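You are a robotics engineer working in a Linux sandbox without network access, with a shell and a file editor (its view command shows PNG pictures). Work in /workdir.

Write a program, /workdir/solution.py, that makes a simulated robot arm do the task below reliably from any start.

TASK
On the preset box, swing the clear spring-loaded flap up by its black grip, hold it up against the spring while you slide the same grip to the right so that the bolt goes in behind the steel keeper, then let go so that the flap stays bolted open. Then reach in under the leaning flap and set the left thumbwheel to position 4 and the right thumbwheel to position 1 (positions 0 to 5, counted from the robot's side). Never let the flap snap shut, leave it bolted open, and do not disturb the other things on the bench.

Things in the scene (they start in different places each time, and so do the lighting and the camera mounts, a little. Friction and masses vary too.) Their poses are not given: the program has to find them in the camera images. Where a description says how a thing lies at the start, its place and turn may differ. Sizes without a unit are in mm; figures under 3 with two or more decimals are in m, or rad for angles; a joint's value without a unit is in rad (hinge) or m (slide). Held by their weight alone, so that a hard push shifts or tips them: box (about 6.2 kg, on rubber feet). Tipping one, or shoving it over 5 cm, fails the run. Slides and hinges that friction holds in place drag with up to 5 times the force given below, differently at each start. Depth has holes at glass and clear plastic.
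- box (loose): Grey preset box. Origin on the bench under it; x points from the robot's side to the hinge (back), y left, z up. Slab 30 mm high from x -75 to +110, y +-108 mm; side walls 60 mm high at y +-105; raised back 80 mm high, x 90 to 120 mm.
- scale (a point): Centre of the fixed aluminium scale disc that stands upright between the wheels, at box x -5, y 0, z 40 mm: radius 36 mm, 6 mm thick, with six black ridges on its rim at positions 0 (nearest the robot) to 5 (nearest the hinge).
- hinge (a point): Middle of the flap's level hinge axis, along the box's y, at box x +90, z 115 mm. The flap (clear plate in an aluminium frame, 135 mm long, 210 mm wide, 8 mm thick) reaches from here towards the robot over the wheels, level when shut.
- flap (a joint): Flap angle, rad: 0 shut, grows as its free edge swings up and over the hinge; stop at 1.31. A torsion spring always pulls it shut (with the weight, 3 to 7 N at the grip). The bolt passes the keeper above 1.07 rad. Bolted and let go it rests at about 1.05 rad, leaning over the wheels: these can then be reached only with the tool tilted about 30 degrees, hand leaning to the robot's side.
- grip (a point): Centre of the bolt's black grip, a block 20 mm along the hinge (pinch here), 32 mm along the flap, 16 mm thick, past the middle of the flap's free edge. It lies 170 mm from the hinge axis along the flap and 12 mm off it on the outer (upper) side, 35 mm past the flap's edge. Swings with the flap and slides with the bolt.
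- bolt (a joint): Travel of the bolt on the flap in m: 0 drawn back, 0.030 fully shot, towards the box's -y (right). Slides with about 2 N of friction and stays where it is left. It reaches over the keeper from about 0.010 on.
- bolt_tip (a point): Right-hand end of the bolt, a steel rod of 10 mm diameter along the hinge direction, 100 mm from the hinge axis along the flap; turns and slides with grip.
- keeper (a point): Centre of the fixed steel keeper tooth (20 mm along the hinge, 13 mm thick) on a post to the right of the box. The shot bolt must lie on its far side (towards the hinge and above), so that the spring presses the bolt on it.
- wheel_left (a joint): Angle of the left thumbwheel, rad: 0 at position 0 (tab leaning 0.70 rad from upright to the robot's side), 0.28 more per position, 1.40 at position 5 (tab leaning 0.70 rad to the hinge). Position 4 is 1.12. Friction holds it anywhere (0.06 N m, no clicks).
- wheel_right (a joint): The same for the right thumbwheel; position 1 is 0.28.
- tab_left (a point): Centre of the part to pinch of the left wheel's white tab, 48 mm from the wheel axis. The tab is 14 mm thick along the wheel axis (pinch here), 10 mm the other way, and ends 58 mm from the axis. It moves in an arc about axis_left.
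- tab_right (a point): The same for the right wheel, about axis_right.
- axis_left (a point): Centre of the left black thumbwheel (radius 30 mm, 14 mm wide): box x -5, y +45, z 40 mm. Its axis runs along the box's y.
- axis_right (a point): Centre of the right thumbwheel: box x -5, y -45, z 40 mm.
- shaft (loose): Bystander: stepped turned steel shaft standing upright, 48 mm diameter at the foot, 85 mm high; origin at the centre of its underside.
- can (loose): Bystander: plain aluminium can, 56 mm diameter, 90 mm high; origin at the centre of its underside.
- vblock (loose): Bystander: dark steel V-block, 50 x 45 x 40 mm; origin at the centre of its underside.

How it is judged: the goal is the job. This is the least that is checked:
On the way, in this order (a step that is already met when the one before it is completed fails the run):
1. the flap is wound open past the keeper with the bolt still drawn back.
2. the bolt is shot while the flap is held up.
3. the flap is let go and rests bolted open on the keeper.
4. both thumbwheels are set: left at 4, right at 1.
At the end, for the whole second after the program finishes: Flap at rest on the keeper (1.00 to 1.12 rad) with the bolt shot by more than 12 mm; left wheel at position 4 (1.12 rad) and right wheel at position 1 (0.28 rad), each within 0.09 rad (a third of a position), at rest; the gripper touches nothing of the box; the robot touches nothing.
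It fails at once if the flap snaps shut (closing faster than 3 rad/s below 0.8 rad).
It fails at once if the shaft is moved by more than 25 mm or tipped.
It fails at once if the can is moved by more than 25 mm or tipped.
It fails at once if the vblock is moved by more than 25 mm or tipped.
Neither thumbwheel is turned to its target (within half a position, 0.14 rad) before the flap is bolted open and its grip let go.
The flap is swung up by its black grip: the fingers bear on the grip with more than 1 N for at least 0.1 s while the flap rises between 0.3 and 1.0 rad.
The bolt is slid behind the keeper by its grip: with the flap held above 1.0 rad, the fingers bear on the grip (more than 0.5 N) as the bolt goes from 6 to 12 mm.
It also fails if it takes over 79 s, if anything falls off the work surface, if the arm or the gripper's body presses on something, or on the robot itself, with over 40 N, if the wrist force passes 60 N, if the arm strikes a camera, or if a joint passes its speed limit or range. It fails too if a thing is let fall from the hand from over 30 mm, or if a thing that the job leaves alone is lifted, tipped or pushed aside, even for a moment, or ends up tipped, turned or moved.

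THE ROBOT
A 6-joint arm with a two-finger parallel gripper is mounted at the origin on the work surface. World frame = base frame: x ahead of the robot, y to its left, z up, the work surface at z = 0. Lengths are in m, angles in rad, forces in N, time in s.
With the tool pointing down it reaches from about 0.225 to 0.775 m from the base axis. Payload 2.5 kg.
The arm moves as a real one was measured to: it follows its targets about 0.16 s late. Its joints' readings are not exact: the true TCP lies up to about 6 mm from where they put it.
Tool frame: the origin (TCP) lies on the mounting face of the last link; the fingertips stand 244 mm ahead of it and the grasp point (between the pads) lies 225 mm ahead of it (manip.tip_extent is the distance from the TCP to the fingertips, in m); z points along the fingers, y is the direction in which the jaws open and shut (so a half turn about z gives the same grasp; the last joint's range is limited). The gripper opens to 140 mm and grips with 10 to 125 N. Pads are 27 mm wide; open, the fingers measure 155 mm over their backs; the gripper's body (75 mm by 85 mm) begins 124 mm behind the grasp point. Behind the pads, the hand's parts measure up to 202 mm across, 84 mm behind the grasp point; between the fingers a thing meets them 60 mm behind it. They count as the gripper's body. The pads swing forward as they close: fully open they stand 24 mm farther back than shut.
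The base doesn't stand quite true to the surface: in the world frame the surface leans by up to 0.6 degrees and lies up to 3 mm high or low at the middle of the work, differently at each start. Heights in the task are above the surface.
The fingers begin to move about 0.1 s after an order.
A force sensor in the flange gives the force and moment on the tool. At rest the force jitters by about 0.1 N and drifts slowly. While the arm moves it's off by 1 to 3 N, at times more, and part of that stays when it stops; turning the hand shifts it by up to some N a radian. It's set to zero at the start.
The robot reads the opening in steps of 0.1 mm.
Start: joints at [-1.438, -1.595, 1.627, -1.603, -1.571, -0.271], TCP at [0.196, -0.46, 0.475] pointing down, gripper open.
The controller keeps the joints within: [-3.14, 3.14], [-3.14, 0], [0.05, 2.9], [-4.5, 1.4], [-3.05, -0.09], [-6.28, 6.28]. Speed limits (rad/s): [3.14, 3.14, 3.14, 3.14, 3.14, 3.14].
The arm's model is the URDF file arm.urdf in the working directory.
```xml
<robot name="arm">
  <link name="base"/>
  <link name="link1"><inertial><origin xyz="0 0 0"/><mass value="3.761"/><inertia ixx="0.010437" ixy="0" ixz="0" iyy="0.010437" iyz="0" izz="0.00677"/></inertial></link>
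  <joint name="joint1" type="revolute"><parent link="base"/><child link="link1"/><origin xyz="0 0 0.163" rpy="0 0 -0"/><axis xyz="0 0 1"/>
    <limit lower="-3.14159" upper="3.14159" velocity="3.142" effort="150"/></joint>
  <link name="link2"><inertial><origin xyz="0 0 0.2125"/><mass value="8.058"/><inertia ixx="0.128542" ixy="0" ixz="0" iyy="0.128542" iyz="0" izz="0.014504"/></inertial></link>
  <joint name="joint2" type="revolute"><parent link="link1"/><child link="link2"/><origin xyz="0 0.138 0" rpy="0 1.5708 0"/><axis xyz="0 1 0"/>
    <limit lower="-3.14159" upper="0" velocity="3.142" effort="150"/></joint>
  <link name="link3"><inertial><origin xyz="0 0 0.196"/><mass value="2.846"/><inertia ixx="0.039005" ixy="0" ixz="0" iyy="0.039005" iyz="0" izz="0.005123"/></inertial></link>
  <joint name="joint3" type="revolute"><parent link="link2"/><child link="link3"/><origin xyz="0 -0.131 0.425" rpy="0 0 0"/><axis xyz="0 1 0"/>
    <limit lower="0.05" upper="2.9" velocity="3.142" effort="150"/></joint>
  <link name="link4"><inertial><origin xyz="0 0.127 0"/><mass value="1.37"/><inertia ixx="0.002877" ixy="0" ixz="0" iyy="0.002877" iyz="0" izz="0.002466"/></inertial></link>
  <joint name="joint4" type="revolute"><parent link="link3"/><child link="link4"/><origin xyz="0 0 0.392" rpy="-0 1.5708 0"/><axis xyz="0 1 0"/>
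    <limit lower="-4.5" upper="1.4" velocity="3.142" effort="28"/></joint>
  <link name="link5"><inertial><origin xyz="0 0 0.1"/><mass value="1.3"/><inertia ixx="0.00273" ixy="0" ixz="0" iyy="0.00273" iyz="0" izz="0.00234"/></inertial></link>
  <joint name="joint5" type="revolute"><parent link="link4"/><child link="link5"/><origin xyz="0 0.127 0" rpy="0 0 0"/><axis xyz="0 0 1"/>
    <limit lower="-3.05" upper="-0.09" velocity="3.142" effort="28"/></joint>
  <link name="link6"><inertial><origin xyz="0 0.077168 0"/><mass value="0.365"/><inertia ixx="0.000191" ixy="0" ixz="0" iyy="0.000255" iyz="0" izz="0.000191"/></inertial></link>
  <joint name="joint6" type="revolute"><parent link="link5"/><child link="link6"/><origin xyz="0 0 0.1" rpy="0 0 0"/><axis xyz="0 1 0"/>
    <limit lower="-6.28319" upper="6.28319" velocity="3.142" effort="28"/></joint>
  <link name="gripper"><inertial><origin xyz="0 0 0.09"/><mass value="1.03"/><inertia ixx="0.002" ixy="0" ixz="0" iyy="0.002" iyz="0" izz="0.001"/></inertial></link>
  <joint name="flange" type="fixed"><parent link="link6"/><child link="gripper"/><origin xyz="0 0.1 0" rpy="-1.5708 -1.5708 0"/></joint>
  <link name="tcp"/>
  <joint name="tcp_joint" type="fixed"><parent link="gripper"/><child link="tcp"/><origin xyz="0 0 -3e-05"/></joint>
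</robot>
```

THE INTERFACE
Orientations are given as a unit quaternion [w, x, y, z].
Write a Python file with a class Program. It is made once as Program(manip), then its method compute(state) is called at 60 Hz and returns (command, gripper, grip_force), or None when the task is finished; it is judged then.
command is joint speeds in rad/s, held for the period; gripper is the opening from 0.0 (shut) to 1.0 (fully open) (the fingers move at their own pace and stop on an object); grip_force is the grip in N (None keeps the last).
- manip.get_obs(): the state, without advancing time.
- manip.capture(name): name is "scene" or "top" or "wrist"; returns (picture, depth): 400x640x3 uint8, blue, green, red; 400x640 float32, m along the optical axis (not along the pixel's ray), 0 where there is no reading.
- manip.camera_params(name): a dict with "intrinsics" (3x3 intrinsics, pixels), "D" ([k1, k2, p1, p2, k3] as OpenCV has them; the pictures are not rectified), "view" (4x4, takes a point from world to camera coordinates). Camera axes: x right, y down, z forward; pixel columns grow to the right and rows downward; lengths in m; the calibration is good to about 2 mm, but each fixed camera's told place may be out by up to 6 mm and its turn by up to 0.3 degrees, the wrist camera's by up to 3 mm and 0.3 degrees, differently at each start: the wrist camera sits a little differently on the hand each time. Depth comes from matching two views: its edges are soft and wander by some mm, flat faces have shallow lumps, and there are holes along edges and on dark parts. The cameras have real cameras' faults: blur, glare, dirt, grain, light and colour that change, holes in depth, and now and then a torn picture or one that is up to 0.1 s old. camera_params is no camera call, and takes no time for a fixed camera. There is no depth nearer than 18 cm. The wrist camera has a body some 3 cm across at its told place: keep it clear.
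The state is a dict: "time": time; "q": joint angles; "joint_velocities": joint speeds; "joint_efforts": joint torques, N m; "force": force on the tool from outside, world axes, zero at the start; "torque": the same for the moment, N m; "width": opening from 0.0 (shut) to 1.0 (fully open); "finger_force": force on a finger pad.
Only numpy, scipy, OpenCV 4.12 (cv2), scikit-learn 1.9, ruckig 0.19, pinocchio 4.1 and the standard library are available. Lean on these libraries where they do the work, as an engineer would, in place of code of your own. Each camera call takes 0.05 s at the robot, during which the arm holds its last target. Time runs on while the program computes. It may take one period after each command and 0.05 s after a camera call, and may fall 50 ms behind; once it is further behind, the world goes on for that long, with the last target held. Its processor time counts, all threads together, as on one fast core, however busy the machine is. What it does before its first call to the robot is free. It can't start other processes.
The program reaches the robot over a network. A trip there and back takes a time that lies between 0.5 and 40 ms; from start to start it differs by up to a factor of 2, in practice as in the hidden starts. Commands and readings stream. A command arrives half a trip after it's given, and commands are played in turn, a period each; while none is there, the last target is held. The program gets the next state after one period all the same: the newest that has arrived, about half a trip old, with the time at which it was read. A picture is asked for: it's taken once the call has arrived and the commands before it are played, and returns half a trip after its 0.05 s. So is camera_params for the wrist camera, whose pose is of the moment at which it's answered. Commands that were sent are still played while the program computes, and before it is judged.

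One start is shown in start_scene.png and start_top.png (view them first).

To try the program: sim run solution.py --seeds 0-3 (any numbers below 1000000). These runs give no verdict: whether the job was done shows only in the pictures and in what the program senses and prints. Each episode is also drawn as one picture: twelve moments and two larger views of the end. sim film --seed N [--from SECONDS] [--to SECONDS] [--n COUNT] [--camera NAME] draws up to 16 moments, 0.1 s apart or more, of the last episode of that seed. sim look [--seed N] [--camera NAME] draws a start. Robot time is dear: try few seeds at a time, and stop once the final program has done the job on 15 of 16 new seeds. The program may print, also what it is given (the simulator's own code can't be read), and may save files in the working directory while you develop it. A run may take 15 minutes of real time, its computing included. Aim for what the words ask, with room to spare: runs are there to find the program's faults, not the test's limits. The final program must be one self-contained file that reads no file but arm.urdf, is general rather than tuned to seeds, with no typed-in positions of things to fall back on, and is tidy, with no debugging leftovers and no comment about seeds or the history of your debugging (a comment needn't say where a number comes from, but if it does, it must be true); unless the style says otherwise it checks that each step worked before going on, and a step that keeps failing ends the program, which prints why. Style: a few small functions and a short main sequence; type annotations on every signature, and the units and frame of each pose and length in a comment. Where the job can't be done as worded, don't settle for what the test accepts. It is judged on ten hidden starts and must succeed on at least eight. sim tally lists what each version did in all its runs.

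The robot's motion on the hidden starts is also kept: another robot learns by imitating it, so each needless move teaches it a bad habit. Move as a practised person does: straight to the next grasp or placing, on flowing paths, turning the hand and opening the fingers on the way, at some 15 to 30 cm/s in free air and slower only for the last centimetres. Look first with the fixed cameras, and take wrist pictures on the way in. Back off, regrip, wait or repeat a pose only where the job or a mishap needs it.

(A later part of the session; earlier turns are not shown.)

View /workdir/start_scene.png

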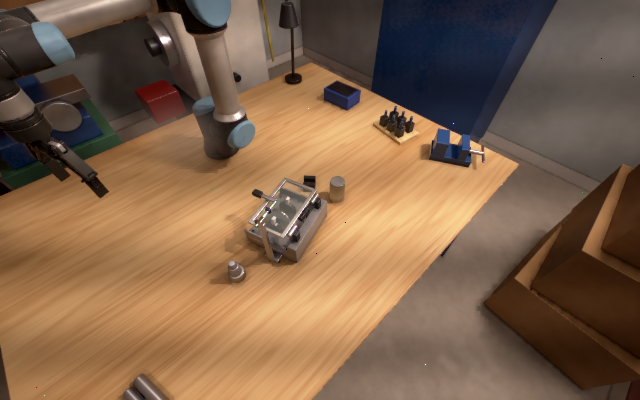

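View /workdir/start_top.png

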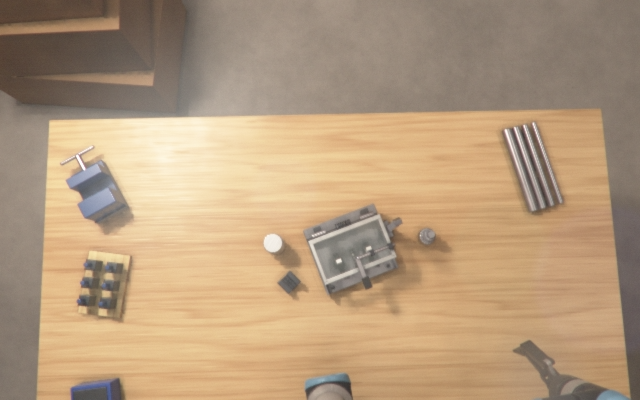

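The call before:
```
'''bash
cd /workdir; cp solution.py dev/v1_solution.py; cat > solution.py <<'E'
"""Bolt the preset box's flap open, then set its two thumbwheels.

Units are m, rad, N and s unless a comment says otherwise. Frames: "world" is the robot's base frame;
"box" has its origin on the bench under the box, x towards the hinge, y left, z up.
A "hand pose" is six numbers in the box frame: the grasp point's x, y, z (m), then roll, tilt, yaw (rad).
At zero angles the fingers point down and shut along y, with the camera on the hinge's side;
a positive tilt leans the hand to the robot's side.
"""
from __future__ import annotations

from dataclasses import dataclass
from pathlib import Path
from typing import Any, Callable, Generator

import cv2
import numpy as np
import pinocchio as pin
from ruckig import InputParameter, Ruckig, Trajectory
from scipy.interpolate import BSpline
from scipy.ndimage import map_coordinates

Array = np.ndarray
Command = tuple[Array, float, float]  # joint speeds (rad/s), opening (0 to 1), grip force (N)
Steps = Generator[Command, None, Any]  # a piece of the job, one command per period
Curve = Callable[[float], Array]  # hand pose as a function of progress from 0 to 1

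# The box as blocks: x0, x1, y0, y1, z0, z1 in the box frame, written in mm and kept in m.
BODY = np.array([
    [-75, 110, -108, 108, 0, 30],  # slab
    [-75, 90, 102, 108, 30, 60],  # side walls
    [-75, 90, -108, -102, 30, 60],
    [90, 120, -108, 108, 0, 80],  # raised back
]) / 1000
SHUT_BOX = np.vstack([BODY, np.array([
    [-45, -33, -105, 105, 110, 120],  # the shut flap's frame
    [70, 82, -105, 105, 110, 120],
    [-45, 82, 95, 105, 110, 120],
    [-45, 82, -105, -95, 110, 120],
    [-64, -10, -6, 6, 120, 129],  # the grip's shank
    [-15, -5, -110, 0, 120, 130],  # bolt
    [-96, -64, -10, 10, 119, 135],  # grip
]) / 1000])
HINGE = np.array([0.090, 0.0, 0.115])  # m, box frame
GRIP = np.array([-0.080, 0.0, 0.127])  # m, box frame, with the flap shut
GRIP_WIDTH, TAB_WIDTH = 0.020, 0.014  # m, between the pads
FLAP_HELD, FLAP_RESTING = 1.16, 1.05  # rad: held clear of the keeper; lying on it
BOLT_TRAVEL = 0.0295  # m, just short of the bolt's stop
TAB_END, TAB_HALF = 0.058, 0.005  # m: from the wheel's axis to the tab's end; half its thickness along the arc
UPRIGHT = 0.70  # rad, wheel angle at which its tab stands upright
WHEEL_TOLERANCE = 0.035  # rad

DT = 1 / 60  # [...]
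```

View /workdir/dev/a.png

```text
seed 0: ran (21.22 s, 0.23 s of it while the program computed)
  peaks (forces smoothed over 0.04 s; joint_speed as a share of its limit): {'wrist_N': 29.34, 'joint_speed': 0.55}
  printed:
       DBG top [ 0.526 -0.009  0.005] [ 0.     0.001 -0.24 ] 0.6766666666666666
       DBG wrist [-4.774 -7.768 -8.792] [ 0.002  0.002 -0.235] 0.85
       DBG wrist [-0.922 -0.56   0.915] [ 0.002  0.001 -0.235] 0.8486666666666667
       DBG grip [-79.023   0.58  126.119   0.175 699.566  -0.574] [-5.266  1.559  3.026] 19.005 2.6716565649678556
       DBG load [ 0.096  6.177 -5.663] 1.0930649129393297
       DBG contact 1.068822524807426
       DBG open [-0.724  0.3   -1.434] [ 0.001  0.003 -0.232] 0.878
       DBG left 50 depth 0.454 edge 0.471
       DBG right 52 depth 0.733 edge 0.765
       DBG tab [-5.932 -0.209  4.732] 12.285 2.4913585958492703
       DBG turned [-9.803 -1.269 10.344] [ 0.02  -0.082  0.721  0.     0.     0.   ]
       DBG open [-0.639 -1.114  0.398] [ 0.001  0.002 -0.233] 0.9286666666666666
       DBG left 140 depth 0.997 edge 1.042
       DBG tab [-1.36  -0.515  1.484] 12.285 2.4290682878809577
       DBG turned [-10.681  -0.811   9.717] [0. 0. 0. 0. 0. 0.]
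       DBG open [-0.725 -1.027  0.433] [ 0.002  0.001 -0.231] 0.9166666666666666
       DBG left 138 depth 1.069 edge 1.106
    The left wheel is at 1.106 rad.
       DBG tab [-5.474  5.05   5.406] 12.285 2.524733522811831
       DBG turned [10.544  3.613  2.083] [ 0.172  0.541 -0.507  0.     0.     0.   ]
       DBG open [-1.251  0.884  0.165] [ 0.003  0.003 -0.233] 0.8753333333333333
       DBG right 131 depth 0.388 edge 0.385
       DBG tab [-6.154  5.512  5.506] 12.285 2.572932745317463
       DBG turned [14.557  4.04  -4.083] [ 0.065  0.378 -0.101  0.     0.     0.   ]
       DBG open [-1.35   0.874  0.13 ] [ 0.003  0.003 -0.234] 0.8633333333333333
       DBG right 129 depth 0.322 edge 0.327
       DBG tab [-6.298  6.405  6.863] 12.285 2.5809507388871142
       DBG turned [15.722  3.828 -7.083] [-0.068  0.313  0.178  0.     0.     0.   ]
       DBG open [-1.332  0.93   0.184] [ 0.003  0.003 -0.233] 0.854
       DBG right 129 depth 0.290 edge 0.290
    The right wheel is at 0.290 rad.
       DBG open [-1.315  1.43  -0.559] [ 0.003  0.003 -0.232] 0.8686666666666667
       DBG left 47 depth 1.054 edge 1.091
       DBG right 72 depth 0.286 edge 0.283
    LOG /workdir/dev/logs/1799218228275221832.pkl
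seed 0 drawn, picture: /workdir/pics/film_10_0.png
1 run
0.01 take_grip/move [-213.2 -515.7  244.6    0.9] [-213.2 -515.7  244.6    0.9] F [-0.3 -0.1  0.1] w 140.0 ff 0.0
0.30 take_grip/move [-213.1 -514.4  244.6    2.5] [-213.2 -515.7  244.6    0.9] F [-0.1 -0.1 -0.1] w 140.0 ff 0.0
0.40 take_grip/move [-212.7 -508.2  244.6   11.0] [-213.1 -515.1  244.6    1.7] F [ 0.0 -0.6  0.0] w 119.8 ff 0.0
0.50 take_grip/move [-211.8 -495.6  244.5   28.1] [-212.9 -511.8  244.5    6.1] F [-0.0 -1.2 -0.5] w 94.7 ff 0.0
0.60 take_grip/move [-210.4 -476.5  244.4   54.0] [-212.3 -503.4  244.5   17.5] F [-0.5 -1.7 -0.5] w 69.7 ff 0.0
0.70 take_grip/move [-208.5 -451.6  244.1   87.7] [-211.2 -489.0  244.5   37.0] F [-1.2 -1.5 -0.4] w 48.5 ff 0.0
0.80 take_grip/move [-206.5 -424.4  243.9  124.6] [-209.6 -468.5  244.6   64.6] F [-1.2 -0.8 -0.8] w 48.0 ff 0.0
0.90 take_grip/move [-204.4 -397.1  243.5  161.7] [-207.7 -443.7  244.6   98.2] F [-1.2 -1.0 -0.9] w 48.0 ff 0.0
1.00 take_grip/move [-202.2 -369.7  243.1  198.8] [-205.6 -417.0  244.4  134.3] F [-1.3 -0.3 -1.6] w 48.0 ff 0.0
1.10 take_grip/move [-200.0 -342.3  242.6  235.9] [-203.5 -389.8  244.1  171.1] F [-1.5 -0.4 -1.5] w 48.0 ff 0.0
1.20 take_grip/move [-197.7 -315.0  242.0  272.9] [-201.3 -362.5  243.7  208.2] F [-1.1  0.5 -1.9] w 48.0 ff 0.0
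1.30 take_grip/move [-195.3 -287.6  241.3  310.1] [-199.1 -335.1  243.1  245.2] F [-3.1 -1.1 -1.7] w 48.0 ff 0.0
1.40 take_grip/move [-192.8 -260.3  240.5  347.0] [-196.7 -307.8  242.4  282.3] F [-2.7  0.6 -2.2] w 48.0 ff 0.0
1.50 take_grip/move [-190.2 -233.0  239.5  384.1] [-194.3 -280.5  241.6  319.5] F [-2.7  0.1 -2.0] w 48.0 ff 0.0
1.60 take_grip/move [-187.4 -205.7  238.4  421.2] [-191.7 -253.2  240.7  356.5] F [-2.9 -0.1 -2.3] w 48.0 ff 0.0
1.70 take_grip/move [-184.5 -178.4  237.0  458.1] [-188.9 -225.9  239.6  393.6] F [-3.1 -1.6 -2.4] w 48.0 ff 0.0
1.80 take_grip/move [-181.3 -151.2  235.4  495.0] [-186.0 -198.7  238.4  430.7] F [-3.6 -1.7 -2.8] w 48.0 ff 0.0
1.90 take_grip/move [-177.8 -124.0  233.4  531.9] [-182.9 -171.6  236.8  467.7] F [-2.7 -2.1 -2.6] w 48.0 ff 0.0
2.00 take_grip/move [-173.9  -96.9  230.9  568.6] [-179.5 -144.5  235.0  504.6] F [-3.7 -2.2 -2.8] w 48.0 ff 0.0
2.10 take_grip/move [-169.4  -69.9  227.6  605.2] [-175.8 -117.6  232.7  541.3] F [-4.0 -2.4 -2.5] w 48.0 ff 0.0
2.20 take_grip/move [-163.7  -43.4  223.0  641.2] [-171.6  -90.8  229.9  577.6] F [-5.1 -2.6 -3.1] w 48.0 ff 0.0
2.30 take_grip/move [-156.3  -19.7  216.0  673.2] [-166.5  -64.4  226.1  613.8] F [-4.4 -1.5 -2.6] w 48.0 ff 0.0
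2.40 take_grip/move [-146.9   -4.6  206.1  693.8] [-160.2  -39.2  220.7  648.0] F [-4.2 -2.1 -3.9] w 48.0 ff 0.0
2.50 take_grip/move [-137.9   -0.3  195.7  699.6] [-152.3  -18.8  212.9  675.4] F [-4.5 -2.2 -3.7] w 48.0 ff 0.0
2.60 take_grip/move [-131.5    0.0  188.2  700.0] [-143.8   -6.8  203.1  690.6] F [-4.0 -2.7 -4.2] w 48.0 ff 0.0
2.70 take_grip/move [-125.9    0.0  181.4  700.0] [-136.5   -2.1  194.2  696.5] F [-4.1 -2.3 -4.6] w 48.0 ff 0.0
2.80 take_grip/move [-120.2    0.0  174.7  700.0] [-130.2   -0.6  186.8  698.8] F [-3.4 -2.9 -4.1] w 48.0 ff 0.0
2.90 take_grip/move [-109.8    8.6  176.6  700.4] [-119.6    8.5  188.6  700.0] F [-3.3 -3.0 -3.4] w 48.0 ff 0.0
3.06 take_grip/move [-105.1    7.3  169.0  700.3] [-112.1    8.6  179.5  700.1] F [-3.2 -2.5 -3.4] w 48.0 ff 0.0
3.16 take_grip/move [-101.0    5.5  161.1  700.3] [-108.1    8.0  173.9  700.6] F [-4.1 -3.0 -3.9] w 48.0 ff 0.0
3.26 take_grip/move [-97.0   3.6 153.3 700.2] [-103.9    6.7  166.8  700.4] F [-3.6 -2.3 -3.2] w 48.0 ff 0.0
3.36 take_grip/move [-92.7   2.0 145.5 700.1] [-99.9   5.0 159.1 700.3] F [-4.2 -3.7 -3.7] w 48.0 ff 0.0
3.46 take_grip/move [-88.0   0.8 137.8 700.0] [-95.7   3.3 151.3 700.2] F [-4.4 -2.3 -2.8] w 48.0 ff 0.0
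3.56 take_grip/move [-83.1   0.1 130.9 700.0] [-91.3   1.8 143.6 700.2] F [-3.7 -3.6 -3.8] w 48.0 ff 0.0
3.66 take_grip/move [-80.3   0.0 127.4 700.0] [-86.6   0.7 136.3 700.0] F [-3.9 -3.3 -4.2] w 48.0 ff 0.0
3.76 take_grip/wait [-80.0   0.0 127.0 700.0] [-82.8   0.2 130.6 699.5] F [-3.6 -2.8 -4.0] w 48.0 ff 0.0
3.86 take_grip/close/wait [-80.0   0.0 127.0 700.0] [-80.9   0.1 128.0 699.3] F [-3.8 -3.3 -3.4] w 48.0 ff 0.0
3.96 take_grip/close [-80.0   0.0 127.0 700.0] [-80.3   0.0 127.2 699.6] F [ 0.3 -0.2  0.5] w 47.1 ff 0.0
4.06 take_grip/close [-80.0   0.0 127.0 700.0] [-80.1   0.0 127.1 699.9] F [0.1 0.1 0.5] w 23.5 ff 0.0
4.16 take_grip/close/wait [-80.0   0.0 127.0 700.0] [-80.1   0.2 127.0 699.8] F [-5.1  1.1  3.0] w 19.0 ff 29.1
4.32 bolt_flap/swing/move [-79.1   0.6 126.7 696.4] [-79.1   0.8 126.1 699.5] F [-5.4  1.7  3.0] w 19.0 ff 29.1
4.42 bolt_flap/swing/move [-78.8   0.6 130.3 674.9] [-79.2   0.7 126.2 697.8] F [-3.0  1.4  1.2] w 19.0 ff 28.9
4.52 bolt_flap/swing/move [-77.9   0.6 138.3 627.0] [-79.1   0.7 127.8 685.7] F [ 1.5  0.8 -2.7] w 19.0 ff 28.2
4.62 bolt_flap/swing/move [-75.7   0.6 150.8 552.6] [-78.5   0.7 132.5 653.8] F [-7.3  0.4 -1.1] w 19.0 ff 28.8
4.72 bolt_flap/swing/move [-72.0   0.6 166.3 458.0] [-77.1   0.7 140.8 596.6] F [-19.4  -0.0   1.6] w 19.0 ff 29.7
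4.82 bolt_flap/swing/move [-66.9   0.6 182.4 358.9] [-74.5   0.7 153.2 517.0] F [-29.6  -0.3   5.5] w 19.0 ff 30.5
4.92 bolt_flap/swing/move [-60.4   0.6 197.9 259.9] [-70.3   0.6 168.6 425.6] F [-26.0  -0.3   7.5] w 19.0 ff 30.2
5.02 bolt_flap/swing/move [-52.1   0.5 212.4 160.8] [-64.6   0.5 184.9 330.3] F [-12.1  -1.6   2.0] w 19.0 ff 28.9
5.12 bolt_flap/swing/move [-41.9   0.5 225.7  61.8] [-57.3   0.4 200.5 233.1] F [-2.2 -1.7 -4.3] w 19.0 ff 27.9
5.22 bolt_flap/swing/move [-30.4   0.5 238.0 -37.3] [-48.4   0.4 214.9 134.5] F [ 1.0 -2.3 -4.6] w 19.0 ff 27.7
5.32 bolt_flap/swing/move [ -17.8    0.5  249.0 -136.3] [-38.2   0.3 228.2  35.3] F [-2.8 -2.3 -3.8] w 19.0 ff 27.9
5.42 bolt_flap/swing/move [  -4.1    0.5  258.7 -235.3] [-26.7   0.3 240.5 -63.9] F [-7.1 -2.5  0.5] w 19.0 ff 28.2
5.52 bolt_flap/swing/move [   9.3    0.4  266.7 -327.6] [ -13.9    0.2  251.7 -162.9] F [-9.4 -4.4  7.0] w 19.0 ff 28.5
5.62 bolt_flap/swing/move [  19.9    0.3  272.1 -397.7] [  -0.5    0.1  261.3 -258.7] F [-10.9  -3.2  10.9] w 19.0 ff 28.7
5.72 bolt_flap/swing/move [  26.5    0.2  275.4 -441.2] [  11.6    0.1  268.5 -341.6] F [-9.5 -3.6 14.9] w 19.0 ff 29.0
5.82 bolt_flap/swing/move [  29.1    0.1  276.9 -458.6] [  20.6   -0.0  273.2 -402.6] F [-9.2 -3.0 16.3] w 19.0 ff 29.1
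5.92 bolt_flap/move [  29.2    0.1  277.5 -460.4] [  25.9   -0.1  275.7 -438.9] F [-7.1 -3.3 14.7] w 19.0 ff 28.9
6.02 bolt_flap/move [  29.2   -1.3  277.5 -460.4] [  28.1   -0.1  276.8 -454.1] F [-6.0 -2.0  9.1] w 19.0 ff 28.5
6.12 bolt_flap/move [  29.2   -6.8  277.5 -460.4] [  28.8   -0.5  277.3 -459.0] F [-5.0  1.8  6.1] w 19.0 ff 28.4
6.22 bolt_flap/move [  29.2  -13.8  277.5 -460.4] [  28.9   -2.6  277.4 -460.4] F [-3.9  7.3  5.2] w 19.0 ff 28.3
6.32 bolt_flap/move [  29.2  -20.9  277.5 -460.4] [  29.0   -8.0  277.4 -460.8] F [-4.2  7.7  5.0] w 19.0 ff 28.3
6.42 bolt_flap/move [  29.2  -26.9  277.5 -460.4] [  29.0  -14.6  277.4 -461.0] F [-4.6  7.7  4.0] w 19.0 ff 28.2
6.52 bolt_flap/move [  29.2  -28.9  277.5 -460.4] [  29.0  -21.1  277.4 -461.1] F [-4.2  6.9  4.0] w 19.0 ff 28.2
6.62 bolt_flap/swing/move [  29.1  -28.8  277.5 -459.5] [  29.0  -25.4  277.4 -461.1] F [-4.1  7.6  4.2] w 19.0 ff 28.2
6.72 bolt_flap/swing/move [  26.9  -28.6  276.8 -446.7] [  28.9  -27.1  277.3 -460.6] F [-3.7  7.5  4.4] w 19.0 ff 28.2
6.82 bolt_flap/swing/move [  22.4  -28.5  275.1 -419.0] [  28.0  -27.5  276.9 -454.5] F [-3.6  7.5  4.4] w 19.0 ff 28.2
6.92 bolt_flap/swing/move [  17.9  -28.3  273.2 -390.5] [  25.2  -27.5  275.8 -436.4] F [-3.3  7.1  2.6] w 19.0 ff 28.1
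7.02 bolt_flap/swing/move [  15.3  -28.2  272.0 -374.2] [  21.2  -27.4  274.1 -411.2] F [-1.2  6.2 -3.1] w 19.0 ff 27.7
7.12 bolt_flap/swing/move [  14.2  -28.1  271.4 -367.0] [  17.7  -27.3  272.5 -389.2] F [-0.0  6.3 -6.0] w 19.0 ff 27.4
7.22 bolt_flap/swing/move [  13.2  -28.0  270.8 -360.2] [  15.6  -27.3  271.5 -375.8] F [ 0.4  5.9 -6.1] w 19.0 ff 27.4
7.32 bolt_flap/release/wait [  12.7  -27.9  270.5 -356.8] [  14.5  -27.2  270.8 -365.9] F [ 4.5  5.0 -0.1] w 19.0 ff 28.2
7.42 bolt_flap/release/wait [  12.7  -27.9  270.5 -356.8] [  13.7  -27.4  270.6 -359.1] F [-2.9  0.8  4.8] w 23.0 ff 0.0
7.52 bolt_flap/release/wait [  12.7  -27.9  270.5 -356.8] [  12.8  -27.9  270.6 -357.9] F [-0.3 -0.2  5.6] w 46.6 ff 0.0
7.62 duck_under_flap/move [  12.2  -27.9  270.5 -353.3] [  12.7  -27.9  270.5 -357.1] F [-0.4  0.1  5.7] w 48.0 ff 0.0
7.72 duck_under_flap/move [   9.2  -27.9  270.8 -329.1] [  12.5  -27.9  270.4 -355.3] F [0.3 0.4 5.3] w 48.0 ff 0.0
7.82 duck_under_flap/move [   2.5  -27.6  271.0 -275.7] [  11.1  -27.9  270.4 -342.7] F [0.4 0.2 5.4] w 48.0 ff 0.0
7.92 duck_under_flap/move [  -8.1  -26.7  270.7 -192.8] [   7.0  -27.9  270.5 -308.1] F [-0.0  1.2  5.5] w 48.0 ff 0.0
8.02 duck_under_flap/move [-22.4 -24.4 268.6 -82.8] [  -0.7  -27.4  270.7 -246.2] F [ 0.4 -0.7  5.2] w 48.0 ff 0.0
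8.12 duck_under_flap/move [-38.4 -20.6 264.1  39.2] [ -12.0  -26.0  270.1 -156.5] F [-0.5 -0.4  5.3] w 48.0 ff 0.0
8.22 duck_under_flap/move [-54.3 -15.2 257.1 159.1] [-26.3 -23.2 267.7 -46.4] F [-1.5  0.0  4.9] w 48.0 ff 0.0
8.32 duck_under_flap/move [-69.5  -8.4 247.8 275.0] [-42.0 -18.9 262.7  71.1] F [-0.9 -0.8  4.3] w 48.0 ff 0.0
8.42 duck_under_flap/move [-83.7  -0.1 235.9 386.1] [-57.5 -13.1 255.2 188.4] F [-1.4 -0.9  3.9] w 48.0 ff 0.0
8.52 duck_under_flap/move [-95.6   9.6 221.0 491.1] [-72.3  -5.9 245.0 302.5] F [-1.8 -0.5  2.8] w 48.0 ff 0.0
8.62 duck_under_flap/move [-100.9   20.3  202.1  577.9] [-85.4   2.8 232.0 411.7] F [-0.9 -1.9  1.8] w 48.0 ff 0.0
8.72 duck_under_flap/move [-95.1  27.4 182.9 614.1] [-94.3  12.7 215.3 509.5] F [-1.6 -0.5  2.3] w 48.0 ff 0.0
8.82 duck_under_flap/move [-86.8  29.6 169.7 619.6] [-95.4  21.5 196.4 575.0] F [-2.3  0.9 -0.9] w 48.0 ff 0.0
8.92 duck_under_flap/move [-80.9  30.0 161.2 620.0] [-90.9  26.7 180.3 604.4] F [-0.9 -0.1  0.5] w 48.0 ff 0.0
9.07 set_wheel/move [-74.9  30.9 154.0 620.0] [-82.7  29.5 164.3 616.7] F [-0.0 -0.7  0.5] w 48.0 ff 0.0
9.18 set_wheel/move [-65.3  34.9 145.6 620.0] [-78.3  30.3 158.7 619.3] F [-0.4 -0.3  1.3] w 48.0 ff 0.0
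9.28 set_wheel/move [-51.7  41.4 134.8 620.0] [-71.3  32.5 151.7 620.3] F [-0.5 -0.3  1.7] w 48.0 ff 0.0
9.38 set_wheel/move [-38.7  44.6 120.8 620.0] [-60.4  37.1 142.8 620.6] F [-0.3 -0.3  1.3] w 48.0 ff 0.0
9.47 set_wheel/move [-29.4  45.0 108.3 620.0] [-47.8  41.6 131.1 620.5] F [ 0.9 -0.3  1.2] w 48.0 ff 0.0
9.57 set_wheel/move [-24.2  45.0 101.0 620.0] [-36.8  43.9 118.0 619.8] F [0.6 0.1 0.3] w 48.0 ff 0.0
9.68 set_wheel/move [-22.7  45.0  98.9 620.0] [-29.1  44.7 107.5 619.2] F [ 1.0 -1.0  0.7] w 48.0 ff 0.0
9.78 set_wheel/wait [-22.6  45.0  98.8 620.0] [-25.0  44.9 101.6 619.0] F [ 0.3 -0.4  0.3] w 48.0 ff 0.0
9.88 set_wheel/close/wait [-22.6  45.0  98.8 620.0] [-23.4  44.9  99.5 619.3] F [ 0.2 -0.1  0.8] w 48.0 ff 0.0
9.97 set_wheel/close [-22.6  45.0  98.8 620.0] [-22.8  45.0  99.0 619.8] F [-0.6 -0.4  0.1] w 40.1 ff 0.0
10.07 set_wheel/close [-22.6  45.0  98.8 620.0] [-22.7  45.0  98.8 619.9] F [-0.9 -0.3  0.3] w 15.2 ff 0.0
10.18 set_wheel/move [-22.6  45.0  98.8 620.0] [-22.6  45.0  98.9 620.2] F [-5.9 -0.2  4.7] w 12.3 ff 27.5
10.28 set_wheel/move [-21.3  45.0  99.2 620.0] [-22.6  45.1  98.9 620.2] F [-6.3 -0.4  4.9] w 12.3 ff 27.6
10.38 set_wheel/move [-16.3  45.0 100.1 620.0] [-22.2  45.0  99.0 620.0] F [-9.9 -0.5  6.5] w 12.3 ff 27.8
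10.47 set_wheel/move [-10.4  45.0 100.5 620.0] [-19.5  45.1  99.4 619.5] F [-14.2  -0.8   8.3] w 12.3 ff 28.3
10.57 set_wheel/move [ -4.4  45.0 100.3 620.0] [-14.7  45.1 100.1 619.5] F [-14.0  -1.1   8.2] w 12.3 ff 28.6
10.68 set_wheel/move [  1.5  44.9  99.3 620.0] [ -9.0  45.0 100.3 619.8] F [-13.2  -1.1   9.0] w 12.3 ff 29.0
10.78 set_wheel/move [  7.1  44.9  97.6 620.0] [ -3.0  45.0 100.0 620.3] F [-13.2  -1.3   9.9] w 12.3 ff 29.4
10.88 set_wheel/move [ 10.2  44.9  96.4 620.0] [  2.9  45.0  99.1 620.9] F [-11.8  -1.0  10.5] w 12.3 ff 29.8
10.97 set_wheel/wait [ 10.4  44.9  96.3 620.0] [  7.5  45.0  97.9 621.3] F [-9.9 -1.0 10.7] w 12.3 ff 30.1
11.07 set_wheel/wait [ 10.4  44.9  96.3 620.0] [  9.7  44.9  97.3 621.5] F [-10.3  -0.9  10.3] w 12.3 ff 30.2
11.18 set_wheel/release/wait [ 10.4  44.9  96.3 620.0] [ 10.4  45.0  97.1 621.6] F [-10.1  -1.4  10.0] w 12.3 ff 30.2
11.28 set_wheel/release/wait [ 10.4  44.9  96.3 620.0] [ 10.5  45.0  96.8 620.8] F [-1.3 -0.3 -0.9] w 20.3 ff 0.0
11.38 set_wheel/move [ 10.4  44.9  96.3 620.0] [ 10.4  44.9  96.4 620.1] F [-1.1 -0.5 -1.1] w 45.0 ff 0.0
11.54 set_wheel/move [  9.3  44.9  96.6 620.0] [ 10.4  44.9  96.4 620.0] F [-1.0 -0.1 -1.0] w 48.0 ff 0.0
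11.64 set_wheel/move [  7.0  45.0  97.0 620.0] [  9.9  44.9  96.4 620.0] F [-1.0 -0.4 -0.3] w 48.0 ff 0.0
11.74 set_wheel/wait [  6.6  45.0  97.1 620.0] [  8.4  45.0  96.7 620.0] F [-0.1 -0.4 -0.7] w 48.0 ff 0.0
11.84 set_wheel/close/wait [  6.6  45.0  97.1 620.0] [  7.2  45.0  97.0 620.1] F [-0.2 -0.2 -0.8] w 48.0 ff 0.0
11.94 set_wheel/close [  6.6  45.0  97.1 620.0] [  6.8  45.0  97.1 620.1] F [ 0.2  0.5 -0.2] w 47.1 ff 0.0
12.04 set_wheel/close [  6.6  45.0  97.1 620.0] [  6.7  45.0  97.1 620.0] F [ 0.3  0.1 -0.1] w 23.5 ff 0.0
12.14 set_wheel/close/wait [  6.6  45.0  97.1 620.0] [  6.6  45.0  97.2 620.2] F [-1.7 -0.3  1.6] w 12.3 ff 27.9
12.24 set_wheel/move [  7.0  45.0  97.0 620.0] [  6.6  45.0  97.2 620.2] F [-1.3 -0.2  1.2] w 12.3 ff 27.9
12.34 set_wheel/move [  9.3  45.0  96.1 620.0] [  6.8  45.0  97.2 620.2] F [-5.8 -0.6  4.5] w 12.3 ff 28.3
12.44 set_wheel/move [ 10.4  45.0  95.6 620.0] [  8.0  45.0  96.7 620.1] F [-11.3  -0.3   8.9] w 12.3 ff 28.9
12.54 set_wheel/wait [ 10.4  45.0  95.6 620.0] [  9.4  45.0  96.2 620.4] F [-10.3  -1.0   9.0] w 12.3 ff 29.0
12.64 set_wheel/release/wait [ 10.4  45.0  95.6 620.0] [ 10.1  45.0  96.0 620.5] F [-10.7  -0.8   9.7] w 12.3 ff 29.0
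12.74 set_wheel/release/wait [ 10.4  45.0  95.6 620.0] [ 10.3  45.0  95.9 620.5] F [-10.5  -0.9   9.6] w 12.3 ff 29.0
12.84 set_wheel/release/wait [ 10.4  45.0  95.6 620.0] [ 10.4  45.0  95.7 620.1] F [0.1 0.4 0.2] w 32.5 ff 0.0
13.01 set_wheel/move [ 10.2  45.0  95.8 620.0] [ 10.4  45.0  95.6 620.0] F [0.4 0.3 0.3] w 48.0 ff 0.0
13.11 set_wheel/move [  8.2  44.9  98.7 620.0] [ 10.3  45.0  95.7 619.9] F [ 0.2  0.5 -0.2] w 48.0 ff 0.0
13.21 set_wheel/move [  2.2  44.1 106.9 620.0] [  9.3  44.9  97.0 619.6] F [ 0.5 -0.1 -0.4] w 48.0 ff 0.0
13.31 set_wheel/move [ -7.5  39.9 119.5 620.0] [  5.7  44.5 101.8 619.2] F [ 0.2  0.1 -1.0] w 48.0 ff 0.0
13.41 set_wheel/move [-18.0  28.6 131.6 620.0] [ -1.4  42.2 111.2 619.0] F [-0.0  1.2 -0.7] w 48.0 ff 0.0
13.51 set_wheel/move [-25.0  11.2 137.5 620.0] [-10.4  35.3 123.1 619.7] F [-0.6  1.7  0.3] w 48.0 ff 0.0
13.61 set_wheel/move [-28.1  -8.4 137.3 620.0] [-18.8  22.2 132.4 620.3] F [-0.8  1.1  0.4] w 48.0 ff 0.0
13.71 set_wheel/move [-28.1 -27.7 133.0 620.0] [-24.4   5.0 136.3 620.3] F [-0.9  0.3  0.5] w 48.0 ff 0.0
13.81 set_wheel/move [-22.9 -42.4 122.3 620.0] [-26.7 -13.7 135.2 620.2] F [-1.7 -0.5  1.3] w 48.0 ff 0.0
13.91 set_wheel/move [-14.2 -44.9 109.6 620.0] [-25.0 -30.7 129.0 620.6] F [-1.3 -1.7  1.3] w 48.0 ff 0.0
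14.01 set_wheel/move [ -9.0 -45.0 102.3 620.0] [-19.1 -40.3 118.4 620.4] F [-0.4 -0.7  0.4] w 48.0 ff 0.0
14.11 set_wheel/move [ -7.5 -45.0 100.1 620.0] [-13.1 -43.7 108.6 619.7] F [-0.2  0.0  0.3] w 48.0 ff 0.0
14.21 set_wheel/wait [ -7.4 -45.0 100.0 620.0] [ -9.6 -44.7 102.9 619.2] F [-0.0  0.1  0.0] w 48.0 ff 0.0
14.31 set_wheel/close/wait [ -7.4 -45.0 100.0 620.0] [ -8.1 -44.9 100.8 619.4] F [-0.5  0.1  0.2] w 48.0 ff 0.0
14.41 set_wheel/close [ -7.4 -45.0 100.0 620.0] [ -7.6 -45.0 100.3 619.9] F [0.1 0.0 0.3] w 40.1 ff 0.0
14.51 set_wheel/close [ -7.4 -45.0 100.0 620.0] [ -7.5 -45.0 100.1 619.9] F [-3.0  0.8  3.6] w 15.2 ff 2.9
14.61 set_wheel/move [ -7.4 -45.0 100.0 620.0] [ -7.4 -44.3 100.2 620.5] F [-5.5  5.0  5.4] w 12.3 ff 27.9
14.71 set_wheel/move [ -8.8 -44.9 100.2 620.0] [ -7.4 -44.3 100.2 620.5] F [-4.9  5.0  5.0] w 12.3 ff 27.9
14.81 set_wheel/move [-14.0 -44.9 100.1 620.0] [ -7.9 -44.3 100.3 620.5] F [ 7.3  4.8 -2.8] w 12.3 ff 26.6
14.91 set_wheel/move [-20.0 -44.8  99.3 620.0] [-10.8 -44.3 100.3 620.5] F [12.0  4.4 -7.1] w 12.3 ff 26.0
15.01 set_wheel/move [-25.8 -44.6  97.7 620.0] [-15.6 -44.2 100.0 621.0] F [11.8  4.5 -5.3] w 12.3 ff 25.8
15.11 set_wheel/move [-30.6 -44.5  95.7 620.0] [-21.0 -44.2  99.3 621.9] F [11.8  4.8 -2.5] w 12.3 ff 25.7
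15.21 set_wheel/move [-31.8 -44.5  95.1 620.0] [-26.1 -44.1  98.1 622.9] F [11.3  4.2  0.5] w 12.3 ff 25.8
15.31 set_wheel/wait [-31.8 -44.5  95.1 620.0] [-29.2 -44.1  97.0 623.5] F [11.0  4.0  1.2] w 12.3 ff 25.8
15.41 set_wheel/release/wait [-31.8 -44.5  95.1 620.0] [-30.3 -44.1  96.7 623.9] F [10.5  3.6  2.1] w 12.3 ff 25.9
15.51 set_wheel/release/wait [-31.8 -44.5  95.1 620.0] [-30.7 -44.1  96.6 623.9] F [10.5  3.7  2.5] w 12.3 ff 25.9
15.61 set_wheel/release/wait [-31.8 -44.5  95.1 620.0] [-31.7 -44.4  95.2 620.2] F [ 0.6 -0.1 -0.1] w 32.5 ff 0.0
15.77 set_wheel/move [-31.6 -44.5  95.2 620.0] [-31.8 -44.5  95.1 620.0] F [1.1 0.1 0.3] w 48.0 ff 0.0
15.87 set_wheel/move [-29.4 -44.7  96.3 620.0] [-31.7 -44.4  95.2 620.0] F [0.7 0.6 0.0] w 48.0 ff 0.0
15.97 set_wheel/move [-27.1 -45.0  97.5 620.0] [-30.7 -44.6  95.6 619.8] F [ 0.5  0.8 -0.2] w 48.0 ff 0.0
16.07 set_wheel/wait [-26.9 -45.0  97.6 620.0] [-28.6 -44.8  96.7 620.0] F [ 0.6  0.1 -0.0] w 48.0 ff 0.0
16.17 set_wheel/close/wait [-26.9 -45.0  97.6 620.0] [-27.4 -44.9  97.4 620.2] F [0.2 0.2 0.0] w 48.0 ff 0.0
16.27 set_wheel/close [-26.9 -45.0  97.6 620.0] [-27.1 -45.0  97.5 620.0] F [ 0.1 -0.5  0.2] w 44.0 ff 0.0
16.37 set_wheel/close [-26.9 -45.0  97.6 620.0] [-27.0 -45.0  97.6 620.0] F [-0.2 -0.3  0.3] w 19.4 ff 0.0
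16.47 set_wheel/close/wait [-26.9 -45.0  97.6 620.0] [-26.9 -44.3  97.7 620.5] F [-6.7  5.6  5.7] w 12.3 ff 27.4
16.57 set_wheel/move [-27.7 -44.9  97.5 620.0] [-26.9 -44.2  97.7 620.5] F [-5.7  5.9  5.2] w 12.3 ff 27.3
16.67 set_wheel/move [-30.5 -44.8  96.5 620.0] [-27.1 -44.3  97.8 620.8] F [ 6.8  5.3 -2.2] w 12.3 ff 26.1
16.77 set_wheel/move [-32.0 -44.7  95.6 620.0] [-28.6 -44.2  97.3 621.0] F [13.1  4.4 -7.0] w 12.3 ff 25.4
16.87 set_wheel/wait [-31.9 -44.6  95.5 620.0] [-30.3 -44.2  96.7 621.5] F [14.0  4.3 -5.2] w 12.3 ff 25.4
16.97 set_wheel/wait [-31.9 -44.6  95.5 620.0] [-31.0 -44.1  96.4 622.0] F [13.9  3.6 -4.5] w 12.3 ff 25.5
17.07 set_wheel/release/wait [-31.9 -44.6  95.5 620.0] [-31.2 -44.1  96.3 622.2] F [13.6  3.7 -3.6] w 12.3 ff 25.6
17.17 set_wheel/release/wait [-31.9 -44.6  95.5 620.0] [-31.9 -44.6  95.6 620.2] F [ 0.1 -0.5  0.1] w 28.5 ff 0.0
17.32 set_wheel/move [-31.9 -44.6  95.6 620.0] [-31.9 -44.6  95.5 620.0] F [ 0.2 -0.5 -0.3] w 48.0 ff 0.0
17.43 set_wheel/move [-30.4 -44.9  96.2 620.0] [-31.9 -44.6  95.5 620.0] F [ 0.1 -0.5 -0.1] w 48.0 ff 0.0
17.52 set_wheel/move [-29.8 -45.0  96.6 620.0] [-31.2 -44.7  95.9 620.0] F [-0.2 -0.5 -0.5] w 48.0 ff 0.0
17.62 set_wheel/close/wait [-29.8 -45.0  96.6 620.0] [-30.3 -44.9  96.3 620.0] F [-0.2 -0.5 -0.9] w 48.0 ff 0.0
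17.73 set_wheel/close [-29.8 -45.0  96.6 620.0] [-29.9 -45.0  96.5 620.0] F [0.0 0.0 0.0] w 48.0 ff 0.0
17.82 set_wheel/close [-29.8 -45.0  96.6 620.0] [-29.8 -45.0  96.5 620.0] F [ 0.5 -0.1  0.2] w 27.7 ff 0.0
17.93 set_wheel/close/wait [-29.8 -45.0  96.6 620.0] [-29.7 -44.3  96.7 620.5] F [-7.4  6.4  7.5] w 12.3 ff 27.4
18.02 set_wheel/move [-30.1 -44.9  96.6 620.0] [-29.8 -44.2  96.7 620.5] F [-5.7  6.3  6.9] w 12.3 ff 27.3
18.12 set_wheel/move [-31.7 -44.8  96.1 620.0] [-29.8 -44.2  96.7 620.6] F [-0.0  6.0  2.9] w 12.3 ff 26.7
18.23 set_wheel/wait [-32.1 -44.7  95.8 620.0] [-30.5 -44.2  96.6 620.8] F [10.8  4.3 -4.6] w 12.3 ff 25.6
18.32 set_wheel/wait [-32.1 -44.7  95.8 620.0] [-31.3 -44.2  96.3 621.0] F [14.8  4.1 -6.6] w 12.3 ff 25.2
18.43 set_wheel/release/wait [-32.1 -44.7  95.8 620.0] [-31.6 -44.1  96.2 621.1] F [15.3  4.1 -6.6] w 12.3 ff 25.2
18.52 set_wheel/release/wait [-32.1 -44.7  95.8 620.0] [-31.8 -44.2  96.0 620.6] F [ 0.5 -1.5  1.0] w 16.4 ff 0.0
18.62 set_wheel/release/wait [-32.1 -44.7  95.8 620.0] [-32.1 -44.7  95.8 620.0] F [ 0.9 -0.1  0.6] w 40.9 ff 0.0
18.78 move [-32.6 -44.7  96.5 620.0] [-32.1 -44.7  95.8 620.0] F [0.9 0.1 1.0] w 48.0 ff 0.0
18.88 move [-35.7 -44.7 100.9 620.0] [-32.3 -44.7  96.0 619.8] F [ 1.7 -0.1  0.8] w 48.0 ff 0.0
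18.98 move [-42.7 -44.7 110.7 620.0] [-34.0 -44.7  98.2 619.4] F [ 1.5 -0.2 -0.3] w 48.0 ff 0.0
19.08 move [-51.8 -44.7 123.5 620.0] [-38.6 -44.7 104.5 619.0] F [ 1.0  0.1 -0.2] w 48.0 ff 0.0
19.18 move [-60.2 -44.7 135.2 620.0] [-45.7 -44.8 114.9 619.2] F [ 0.1 -0.4  0.8] w 48.0 ff 0.0
19.28 move [-65.4 -44.7 142.4 620.0] [-53.7 -44.8 126.7 619.9] F [-0.1 -0.1  0.4] w 48.0 ff 0.0
19.38 move [-66.9 -44.7 144.5 620.0] [-60.5 -44.8 136.5 620.6] F [0.2 0.2 0.9] w 48.0 ff 0.0
19.48 wait [-66.9 -44.7 144.6 620.0] [-64.5 -44.8 142.0 621.0] F [0.4 0.3 1.1] w 48.0 ff 0.0
19.58 wait [-66.9 -44.7 144.6 620.0] [-66.1 -44.7 144.0 620.7] F [1.4 0.8 1.0] w 48.0 ff 0.0
19.68 wait [-66.9 -44.7 144.6 620.0] [-66.7 -44.7 144.5 620.3] F [1.0 0.7 1.2] w 48.0 ff 0.0
```

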